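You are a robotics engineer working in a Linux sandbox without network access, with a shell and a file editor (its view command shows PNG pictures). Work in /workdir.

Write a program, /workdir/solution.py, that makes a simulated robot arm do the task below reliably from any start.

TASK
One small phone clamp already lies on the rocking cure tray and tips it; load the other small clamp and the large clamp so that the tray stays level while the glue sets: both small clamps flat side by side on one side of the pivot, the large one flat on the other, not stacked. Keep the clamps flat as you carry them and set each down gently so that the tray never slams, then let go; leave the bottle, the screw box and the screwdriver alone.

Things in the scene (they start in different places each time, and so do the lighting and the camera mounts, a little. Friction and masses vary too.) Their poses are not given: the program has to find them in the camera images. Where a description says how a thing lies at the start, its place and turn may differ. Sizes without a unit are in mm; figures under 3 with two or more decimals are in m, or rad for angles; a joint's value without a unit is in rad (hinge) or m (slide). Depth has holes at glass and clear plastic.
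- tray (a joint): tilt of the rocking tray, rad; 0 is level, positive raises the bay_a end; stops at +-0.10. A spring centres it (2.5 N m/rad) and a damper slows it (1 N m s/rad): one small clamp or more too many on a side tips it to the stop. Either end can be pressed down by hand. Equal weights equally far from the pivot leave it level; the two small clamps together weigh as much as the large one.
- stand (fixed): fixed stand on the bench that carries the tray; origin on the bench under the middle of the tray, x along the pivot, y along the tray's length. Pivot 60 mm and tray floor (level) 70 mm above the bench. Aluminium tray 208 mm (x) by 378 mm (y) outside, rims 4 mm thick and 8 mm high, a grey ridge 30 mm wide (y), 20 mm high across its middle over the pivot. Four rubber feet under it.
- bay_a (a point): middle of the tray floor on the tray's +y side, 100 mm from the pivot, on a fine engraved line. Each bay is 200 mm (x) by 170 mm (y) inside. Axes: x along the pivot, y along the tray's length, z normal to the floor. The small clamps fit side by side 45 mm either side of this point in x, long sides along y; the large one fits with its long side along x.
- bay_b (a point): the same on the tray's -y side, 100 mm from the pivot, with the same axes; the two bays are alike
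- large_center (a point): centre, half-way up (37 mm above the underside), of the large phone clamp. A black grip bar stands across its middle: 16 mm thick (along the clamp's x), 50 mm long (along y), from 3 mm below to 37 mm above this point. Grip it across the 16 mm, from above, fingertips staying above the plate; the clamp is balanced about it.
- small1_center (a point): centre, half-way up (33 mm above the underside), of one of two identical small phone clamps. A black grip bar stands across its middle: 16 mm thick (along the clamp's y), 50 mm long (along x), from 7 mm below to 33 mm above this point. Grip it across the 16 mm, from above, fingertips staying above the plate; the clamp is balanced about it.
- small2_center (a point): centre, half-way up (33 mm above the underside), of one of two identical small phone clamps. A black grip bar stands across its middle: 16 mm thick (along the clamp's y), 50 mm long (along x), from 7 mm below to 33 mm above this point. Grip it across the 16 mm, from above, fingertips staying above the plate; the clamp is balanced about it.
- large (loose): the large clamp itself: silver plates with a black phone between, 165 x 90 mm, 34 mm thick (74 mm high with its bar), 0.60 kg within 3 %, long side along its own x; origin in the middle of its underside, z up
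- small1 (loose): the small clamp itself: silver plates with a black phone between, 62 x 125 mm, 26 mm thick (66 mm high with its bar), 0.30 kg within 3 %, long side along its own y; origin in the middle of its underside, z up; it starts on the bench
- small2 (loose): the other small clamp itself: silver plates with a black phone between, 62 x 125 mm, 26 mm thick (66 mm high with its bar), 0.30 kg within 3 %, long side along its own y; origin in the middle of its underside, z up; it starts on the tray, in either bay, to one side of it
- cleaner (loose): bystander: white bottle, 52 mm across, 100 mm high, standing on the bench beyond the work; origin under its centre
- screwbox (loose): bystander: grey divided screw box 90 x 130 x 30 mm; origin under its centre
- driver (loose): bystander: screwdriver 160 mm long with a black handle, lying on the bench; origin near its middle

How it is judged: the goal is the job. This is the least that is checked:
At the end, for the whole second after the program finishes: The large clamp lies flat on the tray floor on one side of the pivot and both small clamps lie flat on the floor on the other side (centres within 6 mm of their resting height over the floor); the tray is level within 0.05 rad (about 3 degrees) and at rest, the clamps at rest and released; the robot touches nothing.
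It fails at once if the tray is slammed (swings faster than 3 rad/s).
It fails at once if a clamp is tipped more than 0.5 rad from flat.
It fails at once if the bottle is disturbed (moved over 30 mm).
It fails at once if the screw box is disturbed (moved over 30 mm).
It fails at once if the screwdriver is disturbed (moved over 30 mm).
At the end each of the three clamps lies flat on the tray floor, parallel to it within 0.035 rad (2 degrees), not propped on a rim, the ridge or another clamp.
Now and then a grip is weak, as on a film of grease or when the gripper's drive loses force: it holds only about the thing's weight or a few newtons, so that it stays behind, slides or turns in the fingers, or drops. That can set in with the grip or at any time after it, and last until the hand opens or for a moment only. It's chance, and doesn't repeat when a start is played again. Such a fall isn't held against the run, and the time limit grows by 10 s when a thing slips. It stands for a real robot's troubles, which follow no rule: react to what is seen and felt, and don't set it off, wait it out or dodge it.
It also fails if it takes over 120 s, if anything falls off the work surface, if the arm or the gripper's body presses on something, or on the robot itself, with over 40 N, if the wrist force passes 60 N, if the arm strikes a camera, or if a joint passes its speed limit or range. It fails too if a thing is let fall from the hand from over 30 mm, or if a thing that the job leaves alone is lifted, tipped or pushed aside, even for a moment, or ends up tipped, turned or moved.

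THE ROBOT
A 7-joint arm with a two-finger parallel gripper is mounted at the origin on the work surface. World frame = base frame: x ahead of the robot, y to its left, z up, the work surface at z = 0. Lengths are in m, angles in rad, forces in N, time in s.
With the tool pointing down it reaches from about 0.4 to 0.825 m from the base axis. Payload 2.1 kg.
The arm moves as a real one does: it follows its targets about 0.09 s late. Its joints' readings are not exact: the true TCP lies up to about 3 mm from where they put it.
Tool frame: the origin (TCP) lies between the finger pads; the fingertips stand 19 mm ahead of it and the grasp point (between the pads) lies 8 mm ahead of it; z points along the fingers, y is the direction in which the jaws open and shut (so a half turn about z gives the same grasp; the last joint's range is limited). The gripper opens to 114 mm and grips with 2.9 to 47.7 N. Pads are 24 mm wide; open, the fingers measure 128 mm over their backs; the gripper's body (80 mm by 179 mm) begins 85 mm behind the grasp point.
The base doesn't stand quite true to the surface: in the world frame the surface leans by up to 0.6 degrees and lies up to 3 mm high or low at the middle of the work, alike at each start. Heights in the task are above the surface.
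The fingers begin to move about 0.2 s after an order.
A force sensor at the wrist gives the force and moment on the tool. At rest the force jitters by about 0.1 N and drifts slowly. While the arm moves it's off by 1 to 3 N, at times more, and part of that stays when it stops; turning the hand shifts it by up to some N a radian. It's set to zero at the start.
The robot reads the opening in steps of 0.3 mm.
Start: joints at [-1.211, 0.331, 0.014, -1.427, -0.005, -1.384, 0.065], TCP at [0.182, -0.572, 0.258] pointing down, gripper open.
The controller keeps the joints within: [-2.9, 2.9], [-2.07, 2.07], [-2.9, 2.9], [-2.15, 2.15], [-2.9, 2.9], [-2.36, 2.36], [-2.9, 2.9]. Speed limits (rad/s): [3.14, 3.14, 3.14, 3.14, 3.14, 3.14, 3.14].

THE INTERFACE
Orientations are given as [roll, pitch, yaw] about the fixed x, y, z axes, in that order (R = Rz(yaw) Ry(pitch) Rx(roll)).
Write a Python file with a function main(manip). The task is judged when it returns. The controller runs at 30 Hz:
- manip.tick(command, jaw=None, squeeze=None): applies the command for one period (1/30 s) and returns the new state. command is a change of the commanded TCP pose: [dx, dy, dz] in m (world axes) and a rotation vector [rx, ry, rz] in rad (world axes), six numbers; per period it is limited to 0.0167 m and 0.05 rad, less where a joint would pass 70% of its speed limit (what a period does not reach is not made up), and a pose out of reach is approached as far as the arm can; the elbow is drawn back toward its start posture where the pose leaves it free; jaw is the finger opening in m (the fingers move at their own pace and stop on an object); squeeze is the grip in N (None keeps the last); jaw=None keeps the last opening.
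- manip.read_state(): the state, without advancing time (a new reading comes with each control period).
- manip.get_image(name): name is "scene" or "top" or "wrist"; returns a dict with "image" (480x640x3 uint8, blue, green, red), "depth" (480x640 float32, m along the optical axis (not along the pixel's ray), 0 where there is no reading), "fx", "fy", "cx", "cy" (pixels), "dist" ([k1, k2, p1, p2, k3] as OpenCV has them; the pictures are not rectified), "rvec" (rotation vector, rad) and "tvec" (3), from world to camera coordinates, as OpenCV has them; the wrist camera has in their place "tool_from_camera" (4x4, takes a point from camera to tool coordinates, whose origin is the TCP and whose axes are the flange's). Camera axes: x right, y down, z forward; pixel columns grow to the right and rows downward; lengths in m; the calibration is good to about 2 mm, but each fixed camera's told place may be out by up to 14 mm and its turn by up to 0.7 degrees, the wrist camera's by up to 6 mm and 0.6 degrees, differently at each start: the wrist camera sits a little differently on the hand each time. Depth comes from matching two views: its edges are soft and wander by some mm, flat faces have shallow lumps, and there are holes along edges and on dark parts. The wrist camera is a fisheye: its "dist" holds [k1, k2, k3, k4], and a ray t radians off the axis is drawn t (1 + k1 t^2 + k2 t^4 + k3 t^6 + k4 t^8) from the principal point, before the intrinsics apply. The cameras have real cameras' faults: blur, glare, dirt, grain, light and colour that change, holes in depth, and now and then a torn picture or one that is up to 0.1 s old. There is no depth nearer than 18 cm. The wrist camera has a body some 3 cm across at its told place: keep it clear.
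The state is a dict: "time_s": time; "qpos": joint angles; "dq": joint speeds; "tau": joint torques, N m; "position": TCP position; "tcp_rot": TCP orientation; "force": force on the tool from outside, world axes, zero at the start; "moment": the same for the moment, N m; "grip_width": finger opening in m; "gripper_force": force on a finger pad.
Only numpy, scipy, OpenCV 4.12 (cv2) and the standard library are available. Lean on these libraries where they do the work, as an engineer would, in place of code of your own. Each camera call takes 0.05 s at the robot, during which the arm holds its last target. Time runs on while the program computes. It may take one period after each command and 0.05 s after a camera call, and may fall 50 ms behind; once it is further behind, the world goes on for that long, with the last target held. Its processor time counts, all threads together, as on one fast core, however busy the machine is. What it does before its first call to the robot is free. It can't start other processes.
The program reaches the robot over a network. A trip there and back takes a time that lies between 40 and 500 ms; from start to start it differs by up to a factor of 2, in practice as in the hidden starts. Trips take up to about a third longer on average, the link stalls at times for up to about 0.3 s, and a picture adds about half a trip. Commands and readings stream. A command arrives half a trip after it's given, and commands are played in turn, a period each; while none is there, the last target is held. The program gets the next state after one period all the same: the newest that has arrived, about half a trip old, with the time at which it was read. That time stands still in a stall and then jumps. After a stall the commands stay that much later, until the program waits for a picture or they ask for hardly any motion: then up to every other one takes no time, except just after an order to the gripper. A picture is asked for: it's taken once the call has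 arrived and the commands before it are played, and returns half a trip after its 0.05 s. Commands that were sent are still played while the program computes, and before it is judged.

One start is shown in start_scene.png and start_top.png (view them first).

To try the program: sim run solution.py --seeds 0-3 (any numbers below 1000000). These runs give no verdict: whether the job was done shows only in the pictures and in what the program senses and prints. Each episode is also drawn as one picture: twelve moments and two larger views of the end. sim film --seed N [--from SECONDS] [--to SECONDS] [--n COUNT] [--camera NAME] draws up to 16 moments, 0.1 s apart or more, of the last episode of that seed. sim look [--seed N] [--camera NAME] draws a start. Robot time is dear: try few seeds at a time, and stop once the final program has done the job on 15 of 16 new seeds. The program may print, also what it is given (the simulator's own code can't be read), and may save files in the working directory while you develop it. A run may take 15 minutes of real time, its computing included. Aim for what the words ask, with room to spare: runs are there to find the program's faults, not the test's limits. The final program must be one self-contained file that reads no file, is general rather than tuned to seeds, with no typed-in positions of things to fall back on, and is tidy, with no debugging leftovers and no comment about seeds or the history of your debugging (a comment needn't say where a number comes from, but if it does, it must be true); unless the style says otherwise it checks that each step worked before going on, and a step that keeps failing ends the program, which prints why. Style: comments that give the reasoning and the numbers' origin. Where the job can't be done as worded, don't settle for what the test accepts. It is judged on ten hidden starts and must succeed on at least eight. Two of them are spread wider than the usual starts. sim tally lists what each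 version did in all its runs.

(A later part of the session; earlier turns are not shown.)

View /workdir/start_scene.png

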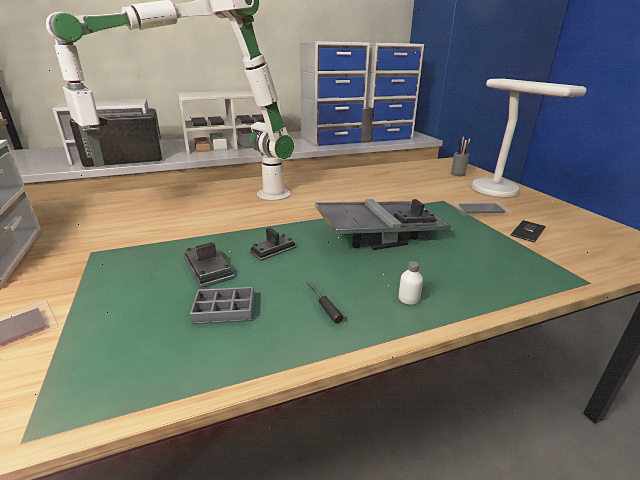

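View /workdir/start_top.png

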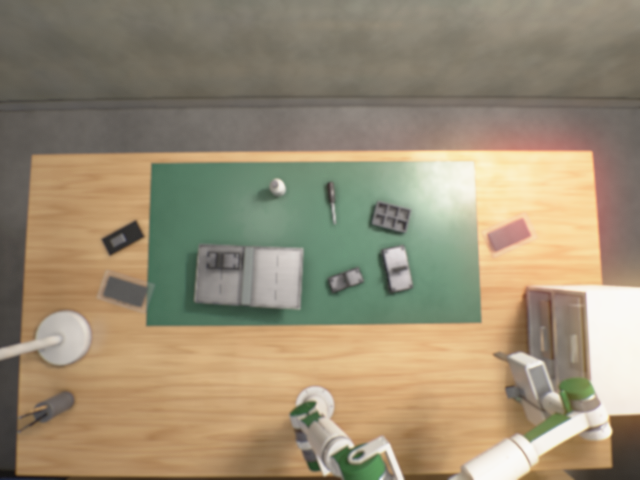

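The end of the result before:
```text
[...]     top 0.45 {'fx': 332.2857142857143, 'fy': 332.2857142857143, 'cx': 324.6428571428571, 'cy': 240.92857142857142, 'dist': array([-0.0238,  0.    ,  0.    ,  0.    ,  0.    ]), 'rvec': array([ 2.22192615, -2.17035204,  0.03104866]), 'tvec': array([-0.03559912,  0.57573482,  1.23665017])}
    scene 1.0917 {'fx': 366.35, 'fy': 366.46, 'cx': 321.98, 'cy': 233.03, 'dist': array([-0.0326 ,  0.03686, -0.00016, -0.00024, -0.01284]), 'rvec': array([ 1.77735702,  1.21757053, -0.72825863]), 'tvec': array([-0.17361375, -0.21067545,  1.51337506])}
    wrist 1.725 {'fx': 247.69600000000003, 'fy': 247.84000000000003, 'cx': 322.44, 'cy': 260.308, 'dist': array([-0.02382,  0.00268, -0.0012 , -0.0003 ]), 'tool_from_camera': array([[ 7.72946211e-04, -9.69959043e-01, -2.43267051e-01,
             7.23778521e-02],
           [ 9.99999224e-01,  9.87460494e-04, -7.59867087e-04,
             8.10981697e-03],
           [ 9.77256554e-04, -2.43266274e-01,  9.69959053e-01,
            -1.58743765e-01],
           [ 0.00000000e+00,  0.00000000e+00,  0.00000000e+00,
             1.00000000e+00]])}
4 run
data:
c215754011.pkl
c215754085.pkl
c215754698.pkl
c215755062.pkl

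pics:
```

```bash
cd /workdir; cat > hm.py <<'E'
import numpy as np, pickle, glob, cv2
def cloud(im):
    K=np.array([[im['fx'],0,im['cx']],[0,im['fy'],im['cy']],[0,0,1]])
    u,v=np.meshgrid(np.arange(640.),np.arange(480.))
    r=cv2.undistortPoints(np.stack([u,v],-1).reshape(-1,1,2),K,im['dist']).reshape(480,640,2)
    P=np.dstack([r,np.ones((480,640))])*im['depth'][...,None]
    R=cv2.Rodrigues(im['rvec'])[0]
    return (P-im['tvec'])@R
rows=[]
for f in sorted(glob.glob('data/c*.pkl')):
    D=pickle.load(open(f,'rb'))
    row=[]
    for n in ['top','scene']:
        P=cloud(D[n]); z=P[...,2]
        c=cv2.applyColorMap(np.clip((z+.02)/.16*255,0,255).astype('u1'),cv2.COLORMAP_TURBO); c[D[n]['depth']==0]=0
        sl=(slice(140,350),slice(130,500)) if n=='top' else (slice(160,370),slice(130,500))
        row+=[D[n]['image'][sl],c[sl]]
    rows.append(np.hstack(row))
cv2.imwrite('o.png',cv2.resize(np.vstack(rows),None,fx=1.3,fy=1.3))
cv2.imwrite('w.png',D['wrist']['image'])
E
python3 hm.py
```

View /workdir/o.png

View /workdir/w.png

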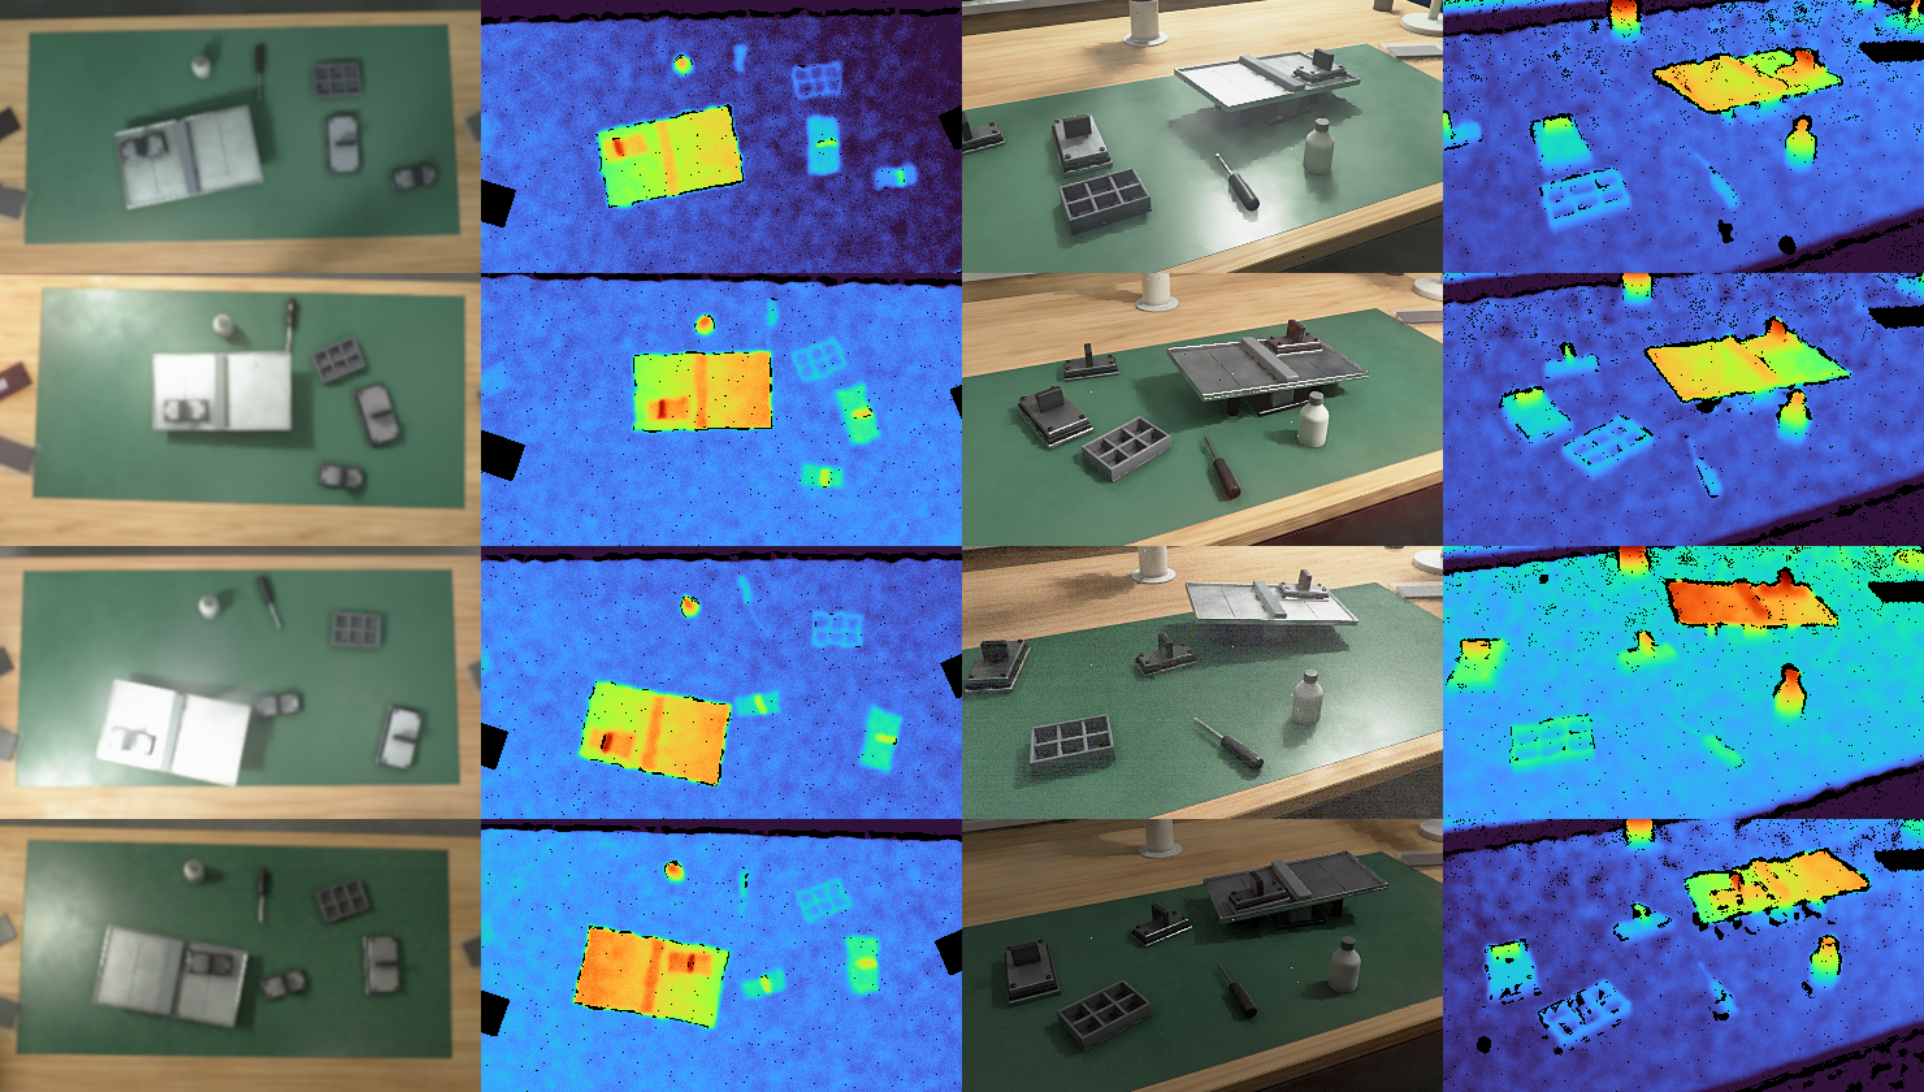

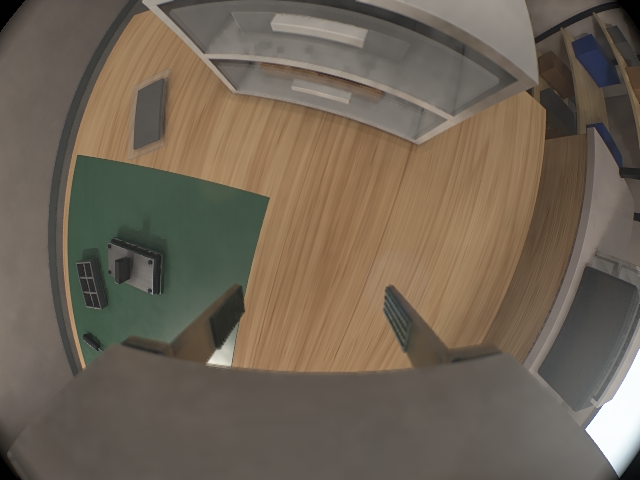

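```bash
cd /workdir; cat > base.py <<'E'
import numpy as np, cv2
from scipy.spatial.transform import Rotation as Ro
def rays(im):
    K=np.array([[im['fx'],0,im['cx']],[0,im['fy'],im['cy']],[0,0,1]])
    u,v=np.meshgrid(np.arange(640.),np.arange(480.))
    uv=np.stack([u,v],-1).reshape(-1,1,2)
    f=cv2.fisheye.undistortPoints if 'tool_from_camera' in im else cv2.undistortPoints
    return np.dstack([f(uv,K,np.asarray(im['dist'],float)).reshape(480,640,2),np.ones((480,640))])
def plane(P):
    A=np.c_[P[:,:2],np.ones(len(P))]; k=np.abs(P[:,2]-np.median(P[:,2]))<.02
    for t in (.012,.008,.005,.005):
        c=np.linalg.lstsq(A[k],P[k,2],rcond=None)[0]; k=np.abs(A@c-P[:,2])<t
    return c
def coarse(im):
    P=((rays(im)*im['depth'][...,None]-im['tvec'])@cv2.Rodrigues(im['rvec'])[0])[im['depth']>0]
    P=P[(P[:,0]>.2)&(P[:,0]<.85)&(abs(P[:,1])<.62)&(abs(P[:,2])<.17)]
    c=plane(P[::5]); P[:,2]-=P[:,:2]@c[:2]+c[2]
    r=.004; ij=((P[:,:2]-[.2,-.62])/r).astype(int); H=np.zeros((164,311),'f4'); np.maximum.at(H,tuple(ij.T),P[:,2])
    H=cv2.morphologyEx(H,cv2.MORPH_CLOSE,np.ones((3,3)))
    tr=cv2.morphologyEx((H>.043).astype('u1'),cv2.MORPH_OPEN,cv2.getStructuringElement(2,(21,21)))
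    out={}
    def rect(m):
        q=np.argwhere(m)*r+[.2+r/2,-.62+r/2]; (x,y),(w,h),a=cv2.minAreaRect(q.astype('f4')); a=np.radians(a)
        if w>h: w,h,a=h,w,a+np.pi/2
        return np.array([x,y,(a+np.pi/2)%np.pi-np.pi/2,w,h])
    out['tray']=rect(tr)
    m=((H>.016)&(cv2.dilate(tr,np.ones((5,5)))==0)).astype('u1'); m=cv2.morphologyEx(m,cv2.MORPH_OPEN,np.ones((7,7)))
    n,l=cv2.connectedComponents(m)
    for i in range(1,n):
        q=rect(l==i); h=H[l==i].max()
        if .04<h<.085 and q[4]>.09: out['large' if q[4]>.145 else 'small']=q
    return out
if __name__=='__main__':
    import pickle,glob
    np.set_printoptions(precision=3,suppress=True)
    for f in sorted(glob.glob('data/c*.pkl')): print(coarse(pickle.load(open(f,'rb'))['top']))
E
python3 base.py
sed '/^if __name__/,$d' base.py > cap2.py; cat >> cap2.py <<'E'
import pickle,time
def down(y): return Ro.from_euler('xyz',[np.pi,0,y])
def main(m):
    np.set_printoptions(precision=4,suppress=True,linewidth=160)
    D={'log':[],'views':[]}
    def tick(c,**k):
        s=m.tick(c,**k); D['log'].append((list(c),k,s)); return s
    def wait(t,**k):
        for i in range(int(t*30)): tick([0]*6,**k)
    def go(p,y,v=.3):
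        s=m.read_state(); R=Ro.from_euler('xyz',s['tcp_rot']); d=np.array(p)-s['position']
        y0=s['tcp_rot'][2]; dy=y-y0
        rv=(down(y0)*R.inv()).as_rotvec()+[0,0,dy]
        n=int(30*max(.5,1.6*np.linalg.norm(d)/v,1.6*abs(dy)/1.3))
        for w in np.diff((1-np.cos(np.linspace(0,np.pi,n+1)))/2): tick(np.r_[d*w,rv*w])
        wait(.8); s=m.read_state(); print('t %.1f'%s['time_s'],'err',s['position']-p,(Ro.from_euler('xyz',s['tcp_rot'])*down(y).inv()).as_rotvec(),'q',s['qpos'].round(2),'F',s['force'].round(1))
    def view(tag):
        im=m.get_image('wrist'); D['views'].append((tag,im,m.read_state()))
    D['top']=m.get_image('top'); o=coarse(D['top']); D['o']=o; print(o)
    L=o['large']; a=L[2]; az=np.arctan2(L[1],L[0])
    ys=sorted([a+k*np.pi for k in(-1,0,1)],key=lambda y:abs(y-az))[:2]
    for y in ys:
        go([L[0],L[1],.16],y); view('large')
    go([L[0],L[1],.10],y); view('large')
    go([L[0],L[1],.2],y)
    S=o['small']; go([S[0],S[1],.18],S[2]); view('small')
    T=o['tray']; go([T[0],T[1],.22],T[2]); view('tray'); go([T[0],T[1],.22],T[2]-np.pi/2); view('tray')
    go([L[0],L[1],.2],ys[0]); wait(.1,jaw=.07)
    go([L[0],L[1],.064],ys[0],.1); view('pre'); wait(1.5,jaw=0,squeeze=40); view('grip'); go([L[0],L[1],.13],ys[0],.1); view('held')
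    go([L[0],L[1],.066],ys[0],.05)
    for i in range(5):
        tick([0,0,-.001,0,0,0]); wait(.7); s=m.read_state(); print(s['position'],s['force'],s['moment'],s['gripper_force'],s['grip_width'])
        if s['force'][2]>8: break
    wait(1.2,jaw=.06)
    pickle.dump(D,open('data/d%d.pkl'%(time.time()*1000%1e9),'wb'))
E
sim run cap2.py --seeds 1-3
```

```text
{'tray': array([0.523, 0.163, 0.197, 0.217, 0.384]), 'small': array([ 0.452, -0.476,  0.   ,  0.052,  0.108]), 'large': array([ 0.546, -0.274, -1.571,  0.088,  0.16 ])}
{'tray': array([0.609, 0.068, 0.025, 0.213, 0.379]), 'small': array([ 0.378, -0.274,  0.   ,  0.056,  0.112]), 'large': array([ 0.557, -0.374, -1.216,  0.092,  0.164])}
{'tray': array([ 0.453,  0.173, -0.18 ,  0.217,  0.381]), 'large': array([ 0.425, -0.447,  1.373,  0.092,  0.166]), 'small': array([ 0.526, -0.104,  0.   ,  0.056,  0.108])}
{'tray': array([ 0.53 ,  0.188, -0.16 ,  0.216,  0.384]), 'small': array([ 0.51 , -0.129,  0.322,  0.054,  0.124]), 'large': array([ 0.568, -0.41 , -1.571,  0.088,  0.164])}
seed 1: ran (44.98 s, 0.86 s of it while the program computed)
  peaks (forces smoothed over 0.04 s; joint_speed as a share of its limit): {'wrist_N': 11.19, 'joint_speed': 0.42}
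  printed:
    {'tray': array([0.5231, 0.1626, 0.1974, 0.2173, 0.3836]), 'small': array([ 0.452, -0.476,  0.   ,  0.052,  0.108]), 'large': array([ 0.546 , -0.274 , -1.5708,  0.088 ,  0.16  ])}
    t 4.3 err [-0.0028 -0.0009  0.0028] [-0.0055  0.0049 -0.0018] q [-0.49  0.39  0.11 -1.56 -0.05 -1.2   1.21] F [-1.2 -0.2 -0.2]
    t 9.5 err [-0.0002 -0.0001  0.    ] [ 0.0083 -0.0007  0.0006] q [-0.61  0.38  0.26 -1.58 -0.1  -1.19 -1.9 ] F [-4.2  8.4 -0. ]
    t 11.4 err [-0.0011  0.0003 -0.0006] [ 0.0004  0.0018 -0.0002] q [-0.52  0.44  0.16 -1.63 -0.08 -1.07 -1.91] F [-4.   8.  -0.1]
    t 13.4 err [-0.0001  0.     -0.0005] [ 0.0004  0.0007 -0.    ] q [-0.48  0.37  0.1  -1.5  -0.04 -1.27 -1.94] F [-4.2  8.6  0.1]
    t 16.1 err [ 0.0023  0.0003 -0.0001] [-0.0008  0.0005  0.0017] q [-0.65  0.52 -0.15 -1.35  0.08 -1.28 -0.81] F [ 1.1  5.  -0.1]
    t 20.9 err [ 0.0001 -0.0001 -0.    ] [-0.0002 -0.0002 -0.0003] q [ 0.25  0.22  0.14 -1.65 -0.03 -1.27  0.2 ] F [1.4 5.7 0.3]
    t 24.2 err [-0.0003  0.0002 -0.0002] [-0.0009  0.0023 -0.0002] q [ 0.44  0.26 -0.09 -1.61  0.02 -1.27  1.72] F [-0.2 -0.1  0.4]
    t 28.0 err [ 0.0007  0.0013 -0.0012] [0.0013 0.0033 0.0034] q [-0.29  0.42 -0.16 -1.46  0.07 -1.28  1.11] F [-0.8 -0.4  0.1]
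    t 31.1 err [-0.002  -0.0017 -0.0001] [-0.0006 -0.0003 -0.0041] q [-0.37  0.51 -0.05 -1.63  0.03 -1.    1.14] F [-0.9 -0.4 -0. ]
    t 35.7 err [-0.0002  0.0004 -0.0003] [ 0.0008  0.0012 -0.0008] q [-0.4   0.44 -0.01 -1.57  0.01 -1.13  1.16] F [-1.4 -0.7 -5.8]
    t 39.1 err [-0.0002  0.0001 -0.0002] [ 0.0001  0.0003 -0.    ] q [-0.4   0.5  -0.   -1.63  0.   -1.    1.16] F [-1.1 -0.4 -5.8]
    [ 0.5458 -0.2739  0.065 ] [-1.0736 -0.1852 -5.2449] [ 0.0863  0.048  -0.0397] 39.27235186100006 0.015861
    [ 0.5462 -0.2741  0.0646] [-2.0391  0.4214 -0.8185] [ 0.0868  0.1303 -0.048 ] 39.246012568473816 0.015861
    [ 0.5462 -0.2741  0.0645] [-3.4618  1.8101  7.0006] [ 0.3392  0.4506 -0.0429] 39.24281895160675 0.015861
    [ 0.5462 -0.2741  0.0644] [-4.3096  2.6156 10.3093] [ 0.4638  0.6518 -0.0562] 39.24364149570465 0.015861
seed 2: ran (44.66 s, 0.67 s of it while the program computed)
  peaks (forces smoothed over 0.04 s; joint_speed as a share of its limit): {'wrist_N': 9.01, 'joint_speed': 0.54}
  printed:
    {'tray': array([ 0.5299,  0.1876, -0.1599,  0.2164,  0.3841]), 'small': array([ 0.5102, -0.1286,  0.3218,  0.0544,  0.124 ]), 'large': array([ 0.568 , -0.41  , -1.5708,  0.088 ,  0.164 ])}
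    t 4.0 err [-0.0027 -0.0007  0.0029] [-0.0053  0.005  -0.0016] q [-0.64  0.57  0.1  -1.28 -0.07 -1.29  1.04] F [ 0.1 -0.9  0.1]
    t 9.4 err [0.0001 0.0002 0.    ] [ 0.0084 -0.0008  0.0015] q [-0.8   0.56  0.34 -1.32 -0.18 -1.3  -2.02] F [-2.6  2.1  0.2]
    t 11.5 err [-0.0006  0.0008 -0.0006] [0.001  0.0014 0.0005] q [-0.71  0.61  0.22 -1.37 -0.13 -1.18 -2.05] F [-2.7  1.6 -0.1]
    t 13.6 err [-0.0003  0.     -0.0016] [ 0.0014  0.0019 -0.0002] q [-0.68  0.55  0.17 -1.23 -0.09 -1.37 -2.09] F [-3.   1.9 -0.1]
    t 15.9 err [ 0.0009 -0.      0.0028] [-0.0023 -0.0028 -0.0026] q [-0.14  0.24 -0.05 -1.73  0.01 -1.18 -0.5 ] F [-0.7  2.4  0.1]
    t 19.0 err [-0.0005  0.0007 -0.0016] [0.001  0.0009 0.0021] q [ 0.34  0.26  0.08 -1.6  -0.02 -1.28  0.58] F [-0.1  2.3 -0.2]
    t 22.6 err [ 0.0002  0.0005 -0.0004] [-0.0006  0.0005  0.    ] q [ 0.51  0.3  -0.12 -1.57  0.04 -1.28  2.11] F [-0.7 -1.2 -0. ]
    t 27.4 err [ 0.0004  0.0007 -0.0008] [0.0014 0.0019 0.002 ] q [-0.53  0.59 -0.07 -1.19  0.04 -1.37  0.97] F [-0.5 -0.2 -0.5]
    t 30.4 err [-0.0008 -0.0013  0.0008] [-0.0021 -0.003  -0.0025] q [-0.58  0.67  0.01 -1.37 -0.01 -1.11  1.  ] F [-0.2 -0.5 -0. ]
    t 35.2 err [-0.0005 -0.0001  0.    ] [ 0.0004  0.0011 -0.0002] q [-0.6   0.61  0.05 -1.3  -0.03 -1.23  1.02] F [-0.3 -0.4 -5.9]
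    t 38.8 err [-0.0002  0.0001 -0.0002] [ 0.0003  0.0003 -0.0001] q [-0.6   0.66  0.05 -1.37 -0.03 -1.11  1.02] F [-0.4 -0.5 -6. ]
    [ 0.5677 -0.4101  0.0651] [-0.1744 -0.8475 -5.4142] [0.0141 0.0635 0.0033] 39.59229290485382 0.015861
    [ 0.568  -0.4103  0.0649] [-0.7264 -0.4012 -1.059 ] [0.1683 0.249  0.0099] 39.61766481399536 0.015861
    [ 0.5682 -0.4106  0.0648] [-1.7737  0.4934  6.3712] [ 0.366   0.5334 -0.0057] 39.637945890426636 0.015861
    [ 0.5685 -0.4108  0.0648] [-2.0721  1.0754  8.3569] [ 0.4691  0.6194 -0.0115] 39.65727746486664 0.015861
seed 3: ran (45.01 s, 0.91 s of it while the program computed)
  peaks (forces smoothed over 0.04 s; joint_speed as a share of its limit): {'wrist_N': 8.87, 'joint_speed': 0.44}
  printed:
    {'tray': array([0.6092, 0.0675, 0.025 , 0.2131, 0.3786]), 'small': array([ 0.378, -0.274,  0.   ,  0.056,  0.112]), 'large': array([ 0.5566, -0.3737, -1.2161,  0.0916,  0.1642])}
    t 4.3 err [-0.0028 -0.0009  0.0029] [-0.0063  0.0038 -0.0016] q [-0.63  0.51  0.13 -1.39 -0.08 -1.25  0.73] F [-0.  -0.2 -0.2]
    t 9.7 err [-0.0001  0.0001 -0.    ] [0.0085 0.001  0.0012] q [-0.76  0.5   0.33 -1.41 -0.16 -1.26 -2.35] F [-1.8 -2.2 -0.2]
    t 11.7 err [ 0.0008  0.0024 -0.0005] [0.0022 0.0001 0.0035] q [-0.68  0.55  0.21 -1.47 -0.12 -1.14 -2.38] F [-2.2 -1.9 -0.6]
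    t 13.8 err [-0.0002  0.     -0.0011] [ 0.001   0.0014 -0.0001] q [-0.64  0.49  0.15 -1.33 -0.07 -1.33 -2.41] F [-2.  -2.3 -0.2]
    t 16.9 err [0.0005 0.     0.0014] [-0.0017 -0.0003 -0.0011] q [-0.37  0.14 -0.19 -1.85  0.03 -1.15 -0.57] F [-1.8  0.3 -0.6]
    t 20.6 err [ 0.0001 -0.0001  0.    ] [-0.0003 -0.0003 -0.0002] q [ 0.09  0.36  0.11 -1.47 -0.04 -1.31  0.18] F [-1.5  0.2 -0.7]
    t 24.0 err [ 0.0004  0.0005 -0.0007] [-0.0007  0.0025  0.0001] q [ 0.26  0.4  -0.12 -1.43  0.05 -1.32  1.68] F [ 0.3 -0.2 -0.3]
    t 27.9 err [ 0.0005  0.0021 -0.0004] [0.0019 0.0028 0.004 ] q [-0.5   0.52 -0.05 -1.29  0.02 -1.33  0.66] F [ 0.1 -0.1 -0.8]
    t 30.9 err [-0.0013 -0.0021  0.0003] [-0.0016 -0.0016 -0.0042] q [-0.54  0.61  0.01 -1.46 -0.01 -1.07  0.68] F [-0.   0.1 -0.3]
    t 35.6 err [ 0.0002  0.0002 -0.    ] [ 0.0002 -0.0003  0.0002] q [-0.56  0.55  0.03 -1.4  -0.02 -1.19  0.69] F [-0.1 -0.  -6. ]
    t 39.1 err [-0.0002 -0.0001 -0.0001] [ 0.0001  0.0003 -0.0002] q [-0.56  0.61  0.03 -1.46 -0.02 -1.07  0.7 ] F [-0.   0.1 -5.8]
    [ 0.5562 -0.3737  0.0648] [-0.363  -0.0339 -5.7572] [-0.0561 -0.0119  0.002 ] 39.591583013534546 0.015861
    [ 0.5563 -0.3739  0.0646] [-0.4165 -0.0677 -3.9622] [-0.0349 -0.0305 -0.0139] 39.59339439868927 0.015861
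    [ 0.5562 -0.3737  0.0644] [-2.0321  1.3631  5.2473] [0.1926 0.2912 0.0076] 39.600369930267334 0.015861
    [ 0.5565 -0.374   0.0644] [-2.6123  1.722   8.2799] [ 0.2613  0.3972 -0.0193] 39.598369002342224 0.015861
seed 1 drawn, picture: /workdir/pics/film_7_1.png
seed 2 drawn, picture: /workdir/pics/film_7_2.png
seed 3 drawn, picture: /workdir/pics/film_7_3.png
3 run
```

```bash
cd /workdir; cat > wv.py <<'E'
from base import *
import pickle,glob,sys
def wcloud(im,s):
    P=rays(im)*im['depth'][...,None]; X=im['tool_from_camera']
    return (P@X[:3,:3].T+X[:3,3])@Ro.from_euler('xyz',s['tcp_rot']).as_matrix().T+s['position']
if __name__=='__main__':
  for k,f in enumerate(sorted(glob.glob('data/d*.pkl'))):
    D=pickle.load(open(f,'rb')); t=[]
    for tag,im,s in D['views']:
        z=wcloud(im,s)[...,2]
        c=cv2.applyColorMap(np.clip((z+.02)/.16*255,0,255).astype('u1'),cv2.COLORMAP_TURBO); c[im['depth']==0]=0
        t.append(np.hstack([im['image'][90:390,160:480],c[90:390,160:480]]))
    cv2.imwrite('o%d.png'%k,np.vstack([np.hstack(t[i:i+3]) for i in(0,3,6)]))
E
python3 wv.py
```

View /workdir/o0.png

View /workdir/o1.png

View /workdir/o2.png

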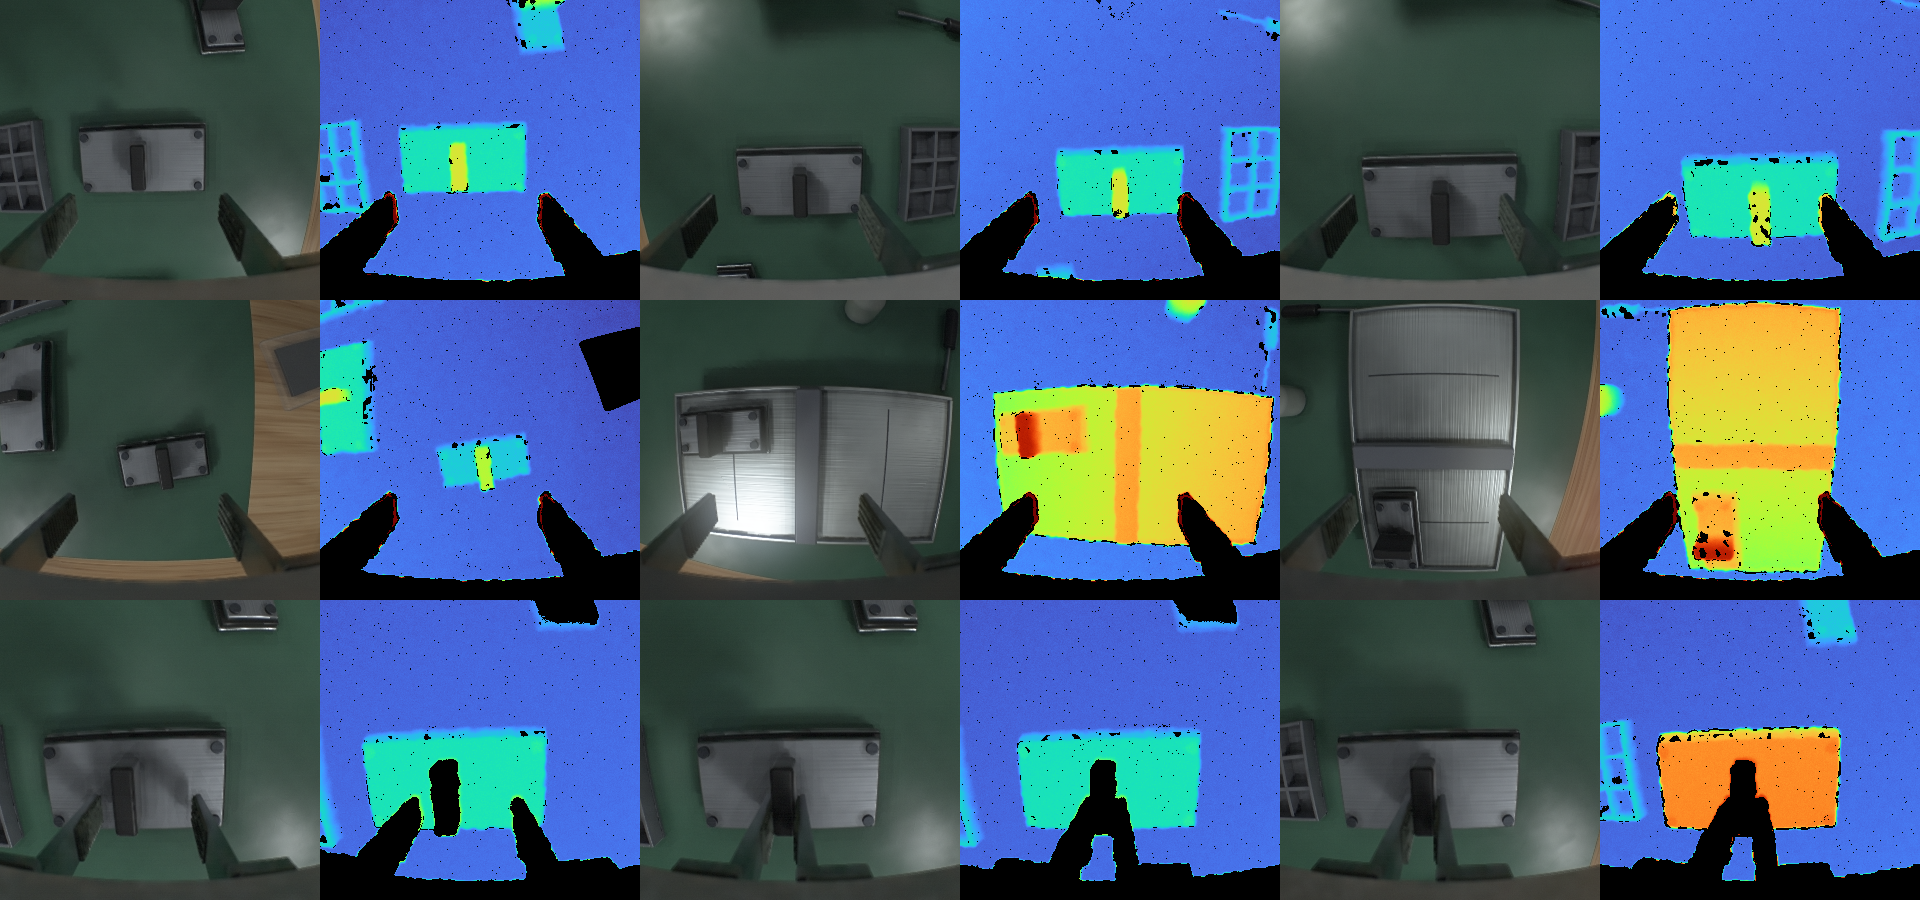

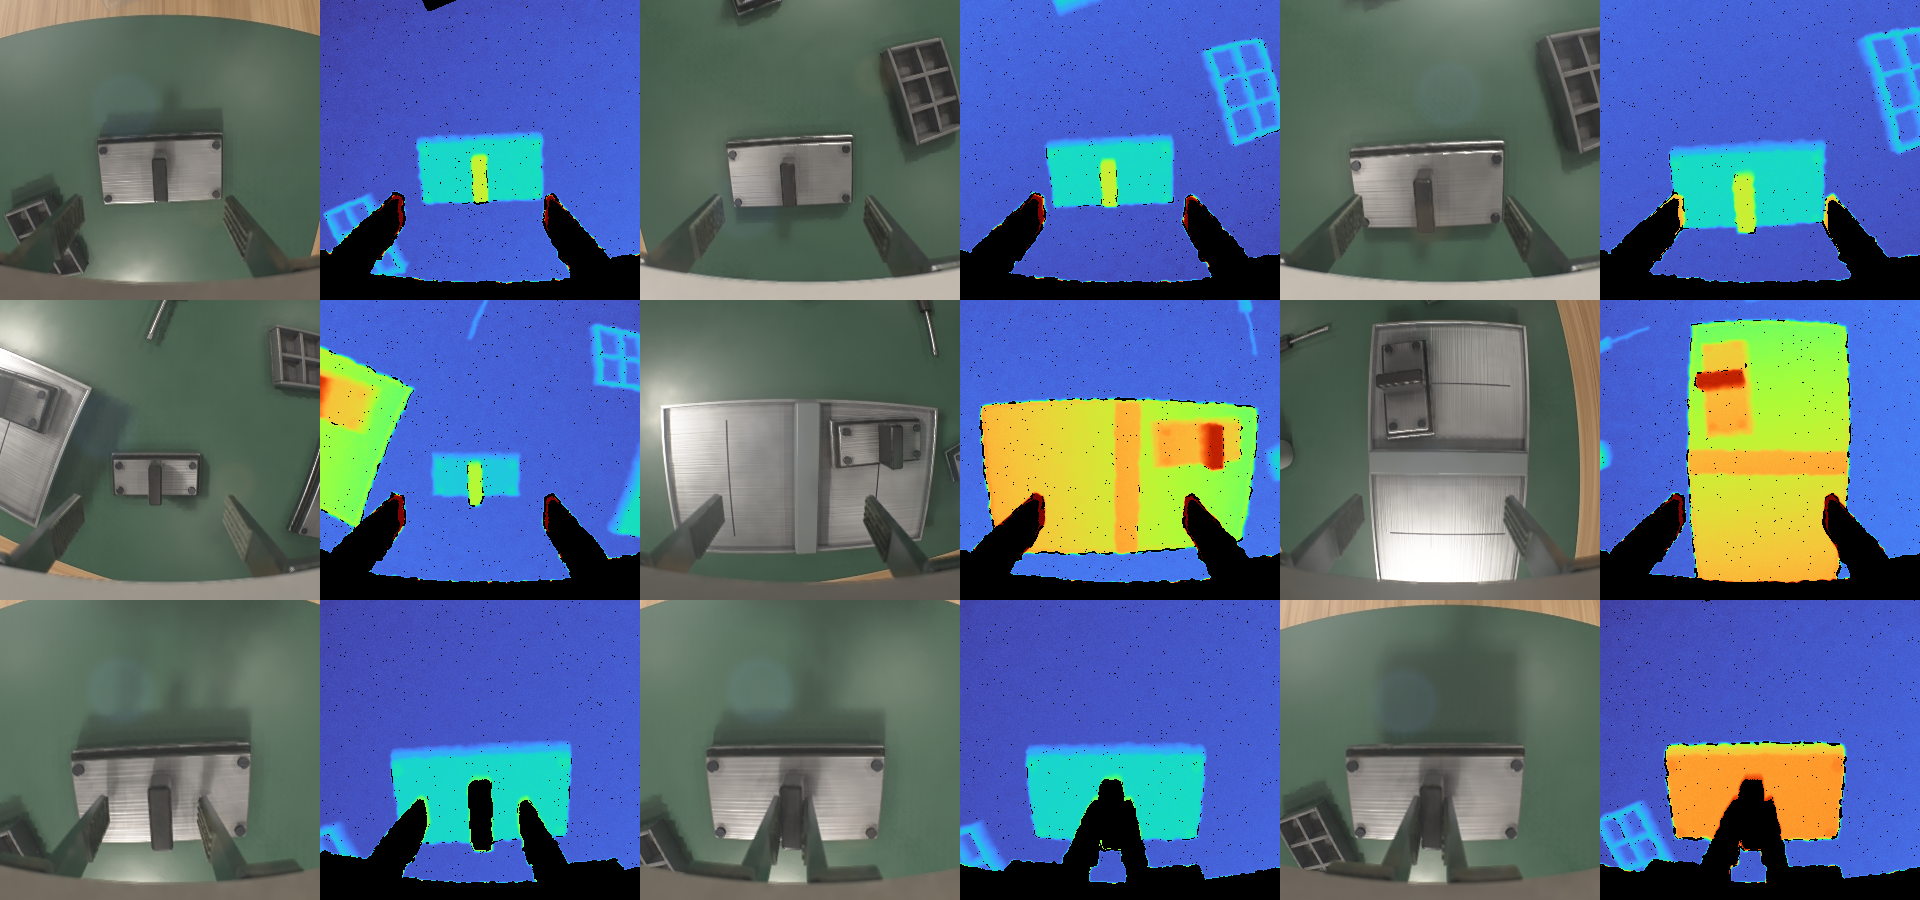

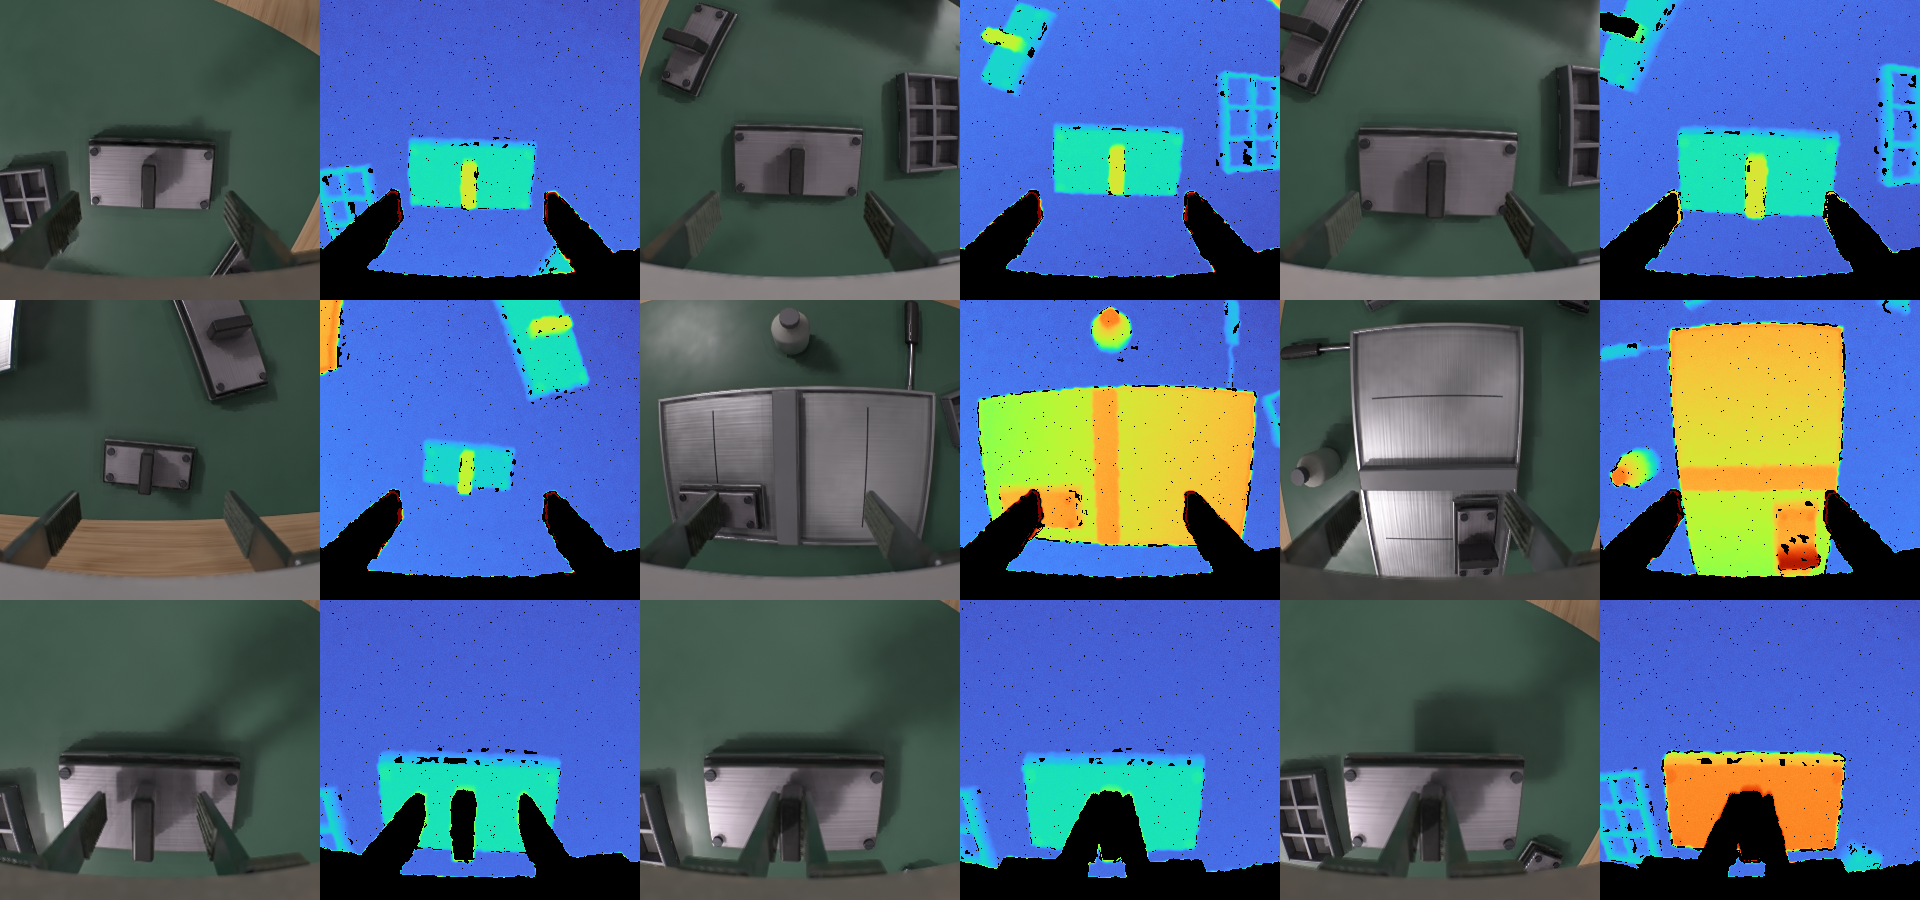

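```bash
cd /workdir; cat > lg.py <<'E'
import pickle,glob,numpy as np,cv2
W=1800;rows=[]
for f in sorted(glob.glob('data/d*.pkl')):
    D=pickle.load(open(f,'rb')); L=D['log']
    im=np.full((330,W,3),255,'u1'); n=len(L)
    def pl(y,sc,c): cv2.polylines(im,[np.c_[np.arange(n)*W/n,165-np.array(y)*sc].astype('i4')],0,c,1)
    for k in range(-8,9,2): pl([k]*n,18,(220,220,220))
    pl([s['force'][2] for c,k,s in L],18,(0,0,255)); pl([np.abs(s['dq']).max() for c,k,s in L],300,(255,0,0)); pl([np.linalg.norm(c[:3])*30 for c,k,s in L],300,(0,160,0)); pl([s['gripper_force'] for c,k,s in L],3,(0,0,0))
    rows.append(im)
    i=[j for j,(c,k,s) in enumerate(L) if k.get('jaw')==0][0]
    print([(round(s['grip_width']*1e3),round(s['gripper_force'])) for c,k,s in L[i:i+45:2]])
    print([(round(s['grip_width']*1e3),round(s['gripper_force'])) for c,k,s in L[-36::2]])
    print(np.round(np.diff([s['time_s'] for c,k,s in L[100:160]]),2))
cv2.imwrite('o.png',np.vstack(rows))
E
python3 lg.py
```

View /workdir/o.png

```text
[(70, 0), (70, 0), (70, 0), (70, 0), (70, 0), (70, 0), (70, 0), (70, 0), (69, 0), (64, 0), (54, 0), (47, 0), (38, 0), (31, 1), (21, 1), (16, 39), (16, 39), (16, 39), (16, 39), (16, 39), (16, 39), (16, 39), (16, 39)]
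[(16, 39), (16, 39), (16, 39), (16, 39), (16, 39), (16, 39), (16, 39), (16, 39), (16, 39), (21, 0), (30, 0), (39, 0), (48, 0), (55, 0), (59, 0), (60, 0), (60, 0), (60, 0)]
[0.03 0.03 0.03 0.03 0.02 0.03 0.07 0.03 0.03 0.03 0.03 0.01 0.02 0.03
 0.07 0.03 0.03 0.04 0.03 0.03 0.03 0.03 0.05 0.02 0.02 0.03 0.05 0.02
 0.03 0.03 0.03 0.03 0.03 0.04 0.03 0.03 0.03 0.03 0.03 0.03 0.04 0.03
 0.03 0.03 0.02 0.03 0.04 0.03 0.05 0.02 0.03 0.04 0.03 0.03 0.03 0.03
 0.03 0.02 0.03]
[(70, 0), (70, 0), (70, 0), (70, 0), (70, 0), (70, 0), (70, 0), (70, 0), (70, 0), (70, 0), (65, 0), (58, 0), (49, 0), (42, 0), (30, 1), (23, 1), (16, 39), (16, 40), (16, 40), (16, 40), (16, 40), (16, 40), (16, 40)]
[(16, 40), (16, 40), (16, 40), (16, 40), (16, 40), (16, 40), (16, 40), (16, 40), (16, 40), (16, 40), (18, 0), (22, 0), (35, 0), (45, 0), (52, 0), (59, 0), (60, 0), (60, 0)]
[0.01 0.03 0.03 0.03 0.03 0.08 0.02 0.03 0.03 0.04 0.03 0.03 0.03 0.03
 0.02 0.03 0.04 0.03 0.03 0.03 0.03 0.03 0.03 0.04 0.03 0.03 0.03 0.04
 0.03 0.03 0.02 0.03 0.03 0.01 0.03 0.08 0.03 0.02 0.03 0.03 0.03 0.03
 0.05 0.03 0.03 0.03 0.02 0.03 0.05 0.03 0.03 0.03 0.03 0.04 0.03 0.03
 0.03 0.02 0.03]
[(70, 0), (70, 0), (70, 0), (70, 0), (70, 0), (70, 0), (70, 0), (70, 0), (70, 0), (69, 0), (61, 0), (54, 0), (47, 0), (35, 0), (27, 0), (18, 0), (16, 40), (16, 40), (16, 40), (16, 40), (16, 40), (16, 40), (16, 40)]
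[(16, 40), (16, 40), (16, 40), (16, 40), (16, 40), (16, 40), (16, 40), (16, 40), (16, 40), (16, 40), (20, 0), (30, 0), (34, 0), (47, 0), (54, 0), (59, 0), (59, 0), (60, 0)]
[0.03 0.03 0.03 0.02 0.03 0.03 0.03 0.03 0.03 0.03 0.04 0.03 0.03 0.01
 0.03 0.04 0.03 0.03 0.05 0.03 0.03 0.03 0.03 0.03 0.05 0.03 0.02 0.03
 0.05 0.03 0.03 0.03 0.03 0.03 0.03 0.03 0.03 0.02 0.02 0.03 0.09 0.02
 0.03 0.02 0.01 0.03 0.03 0.05 0.07 0.03 0.03 0.03 0.03 0.03 0.03 0.03
 0.03 0.03 0.03]
```

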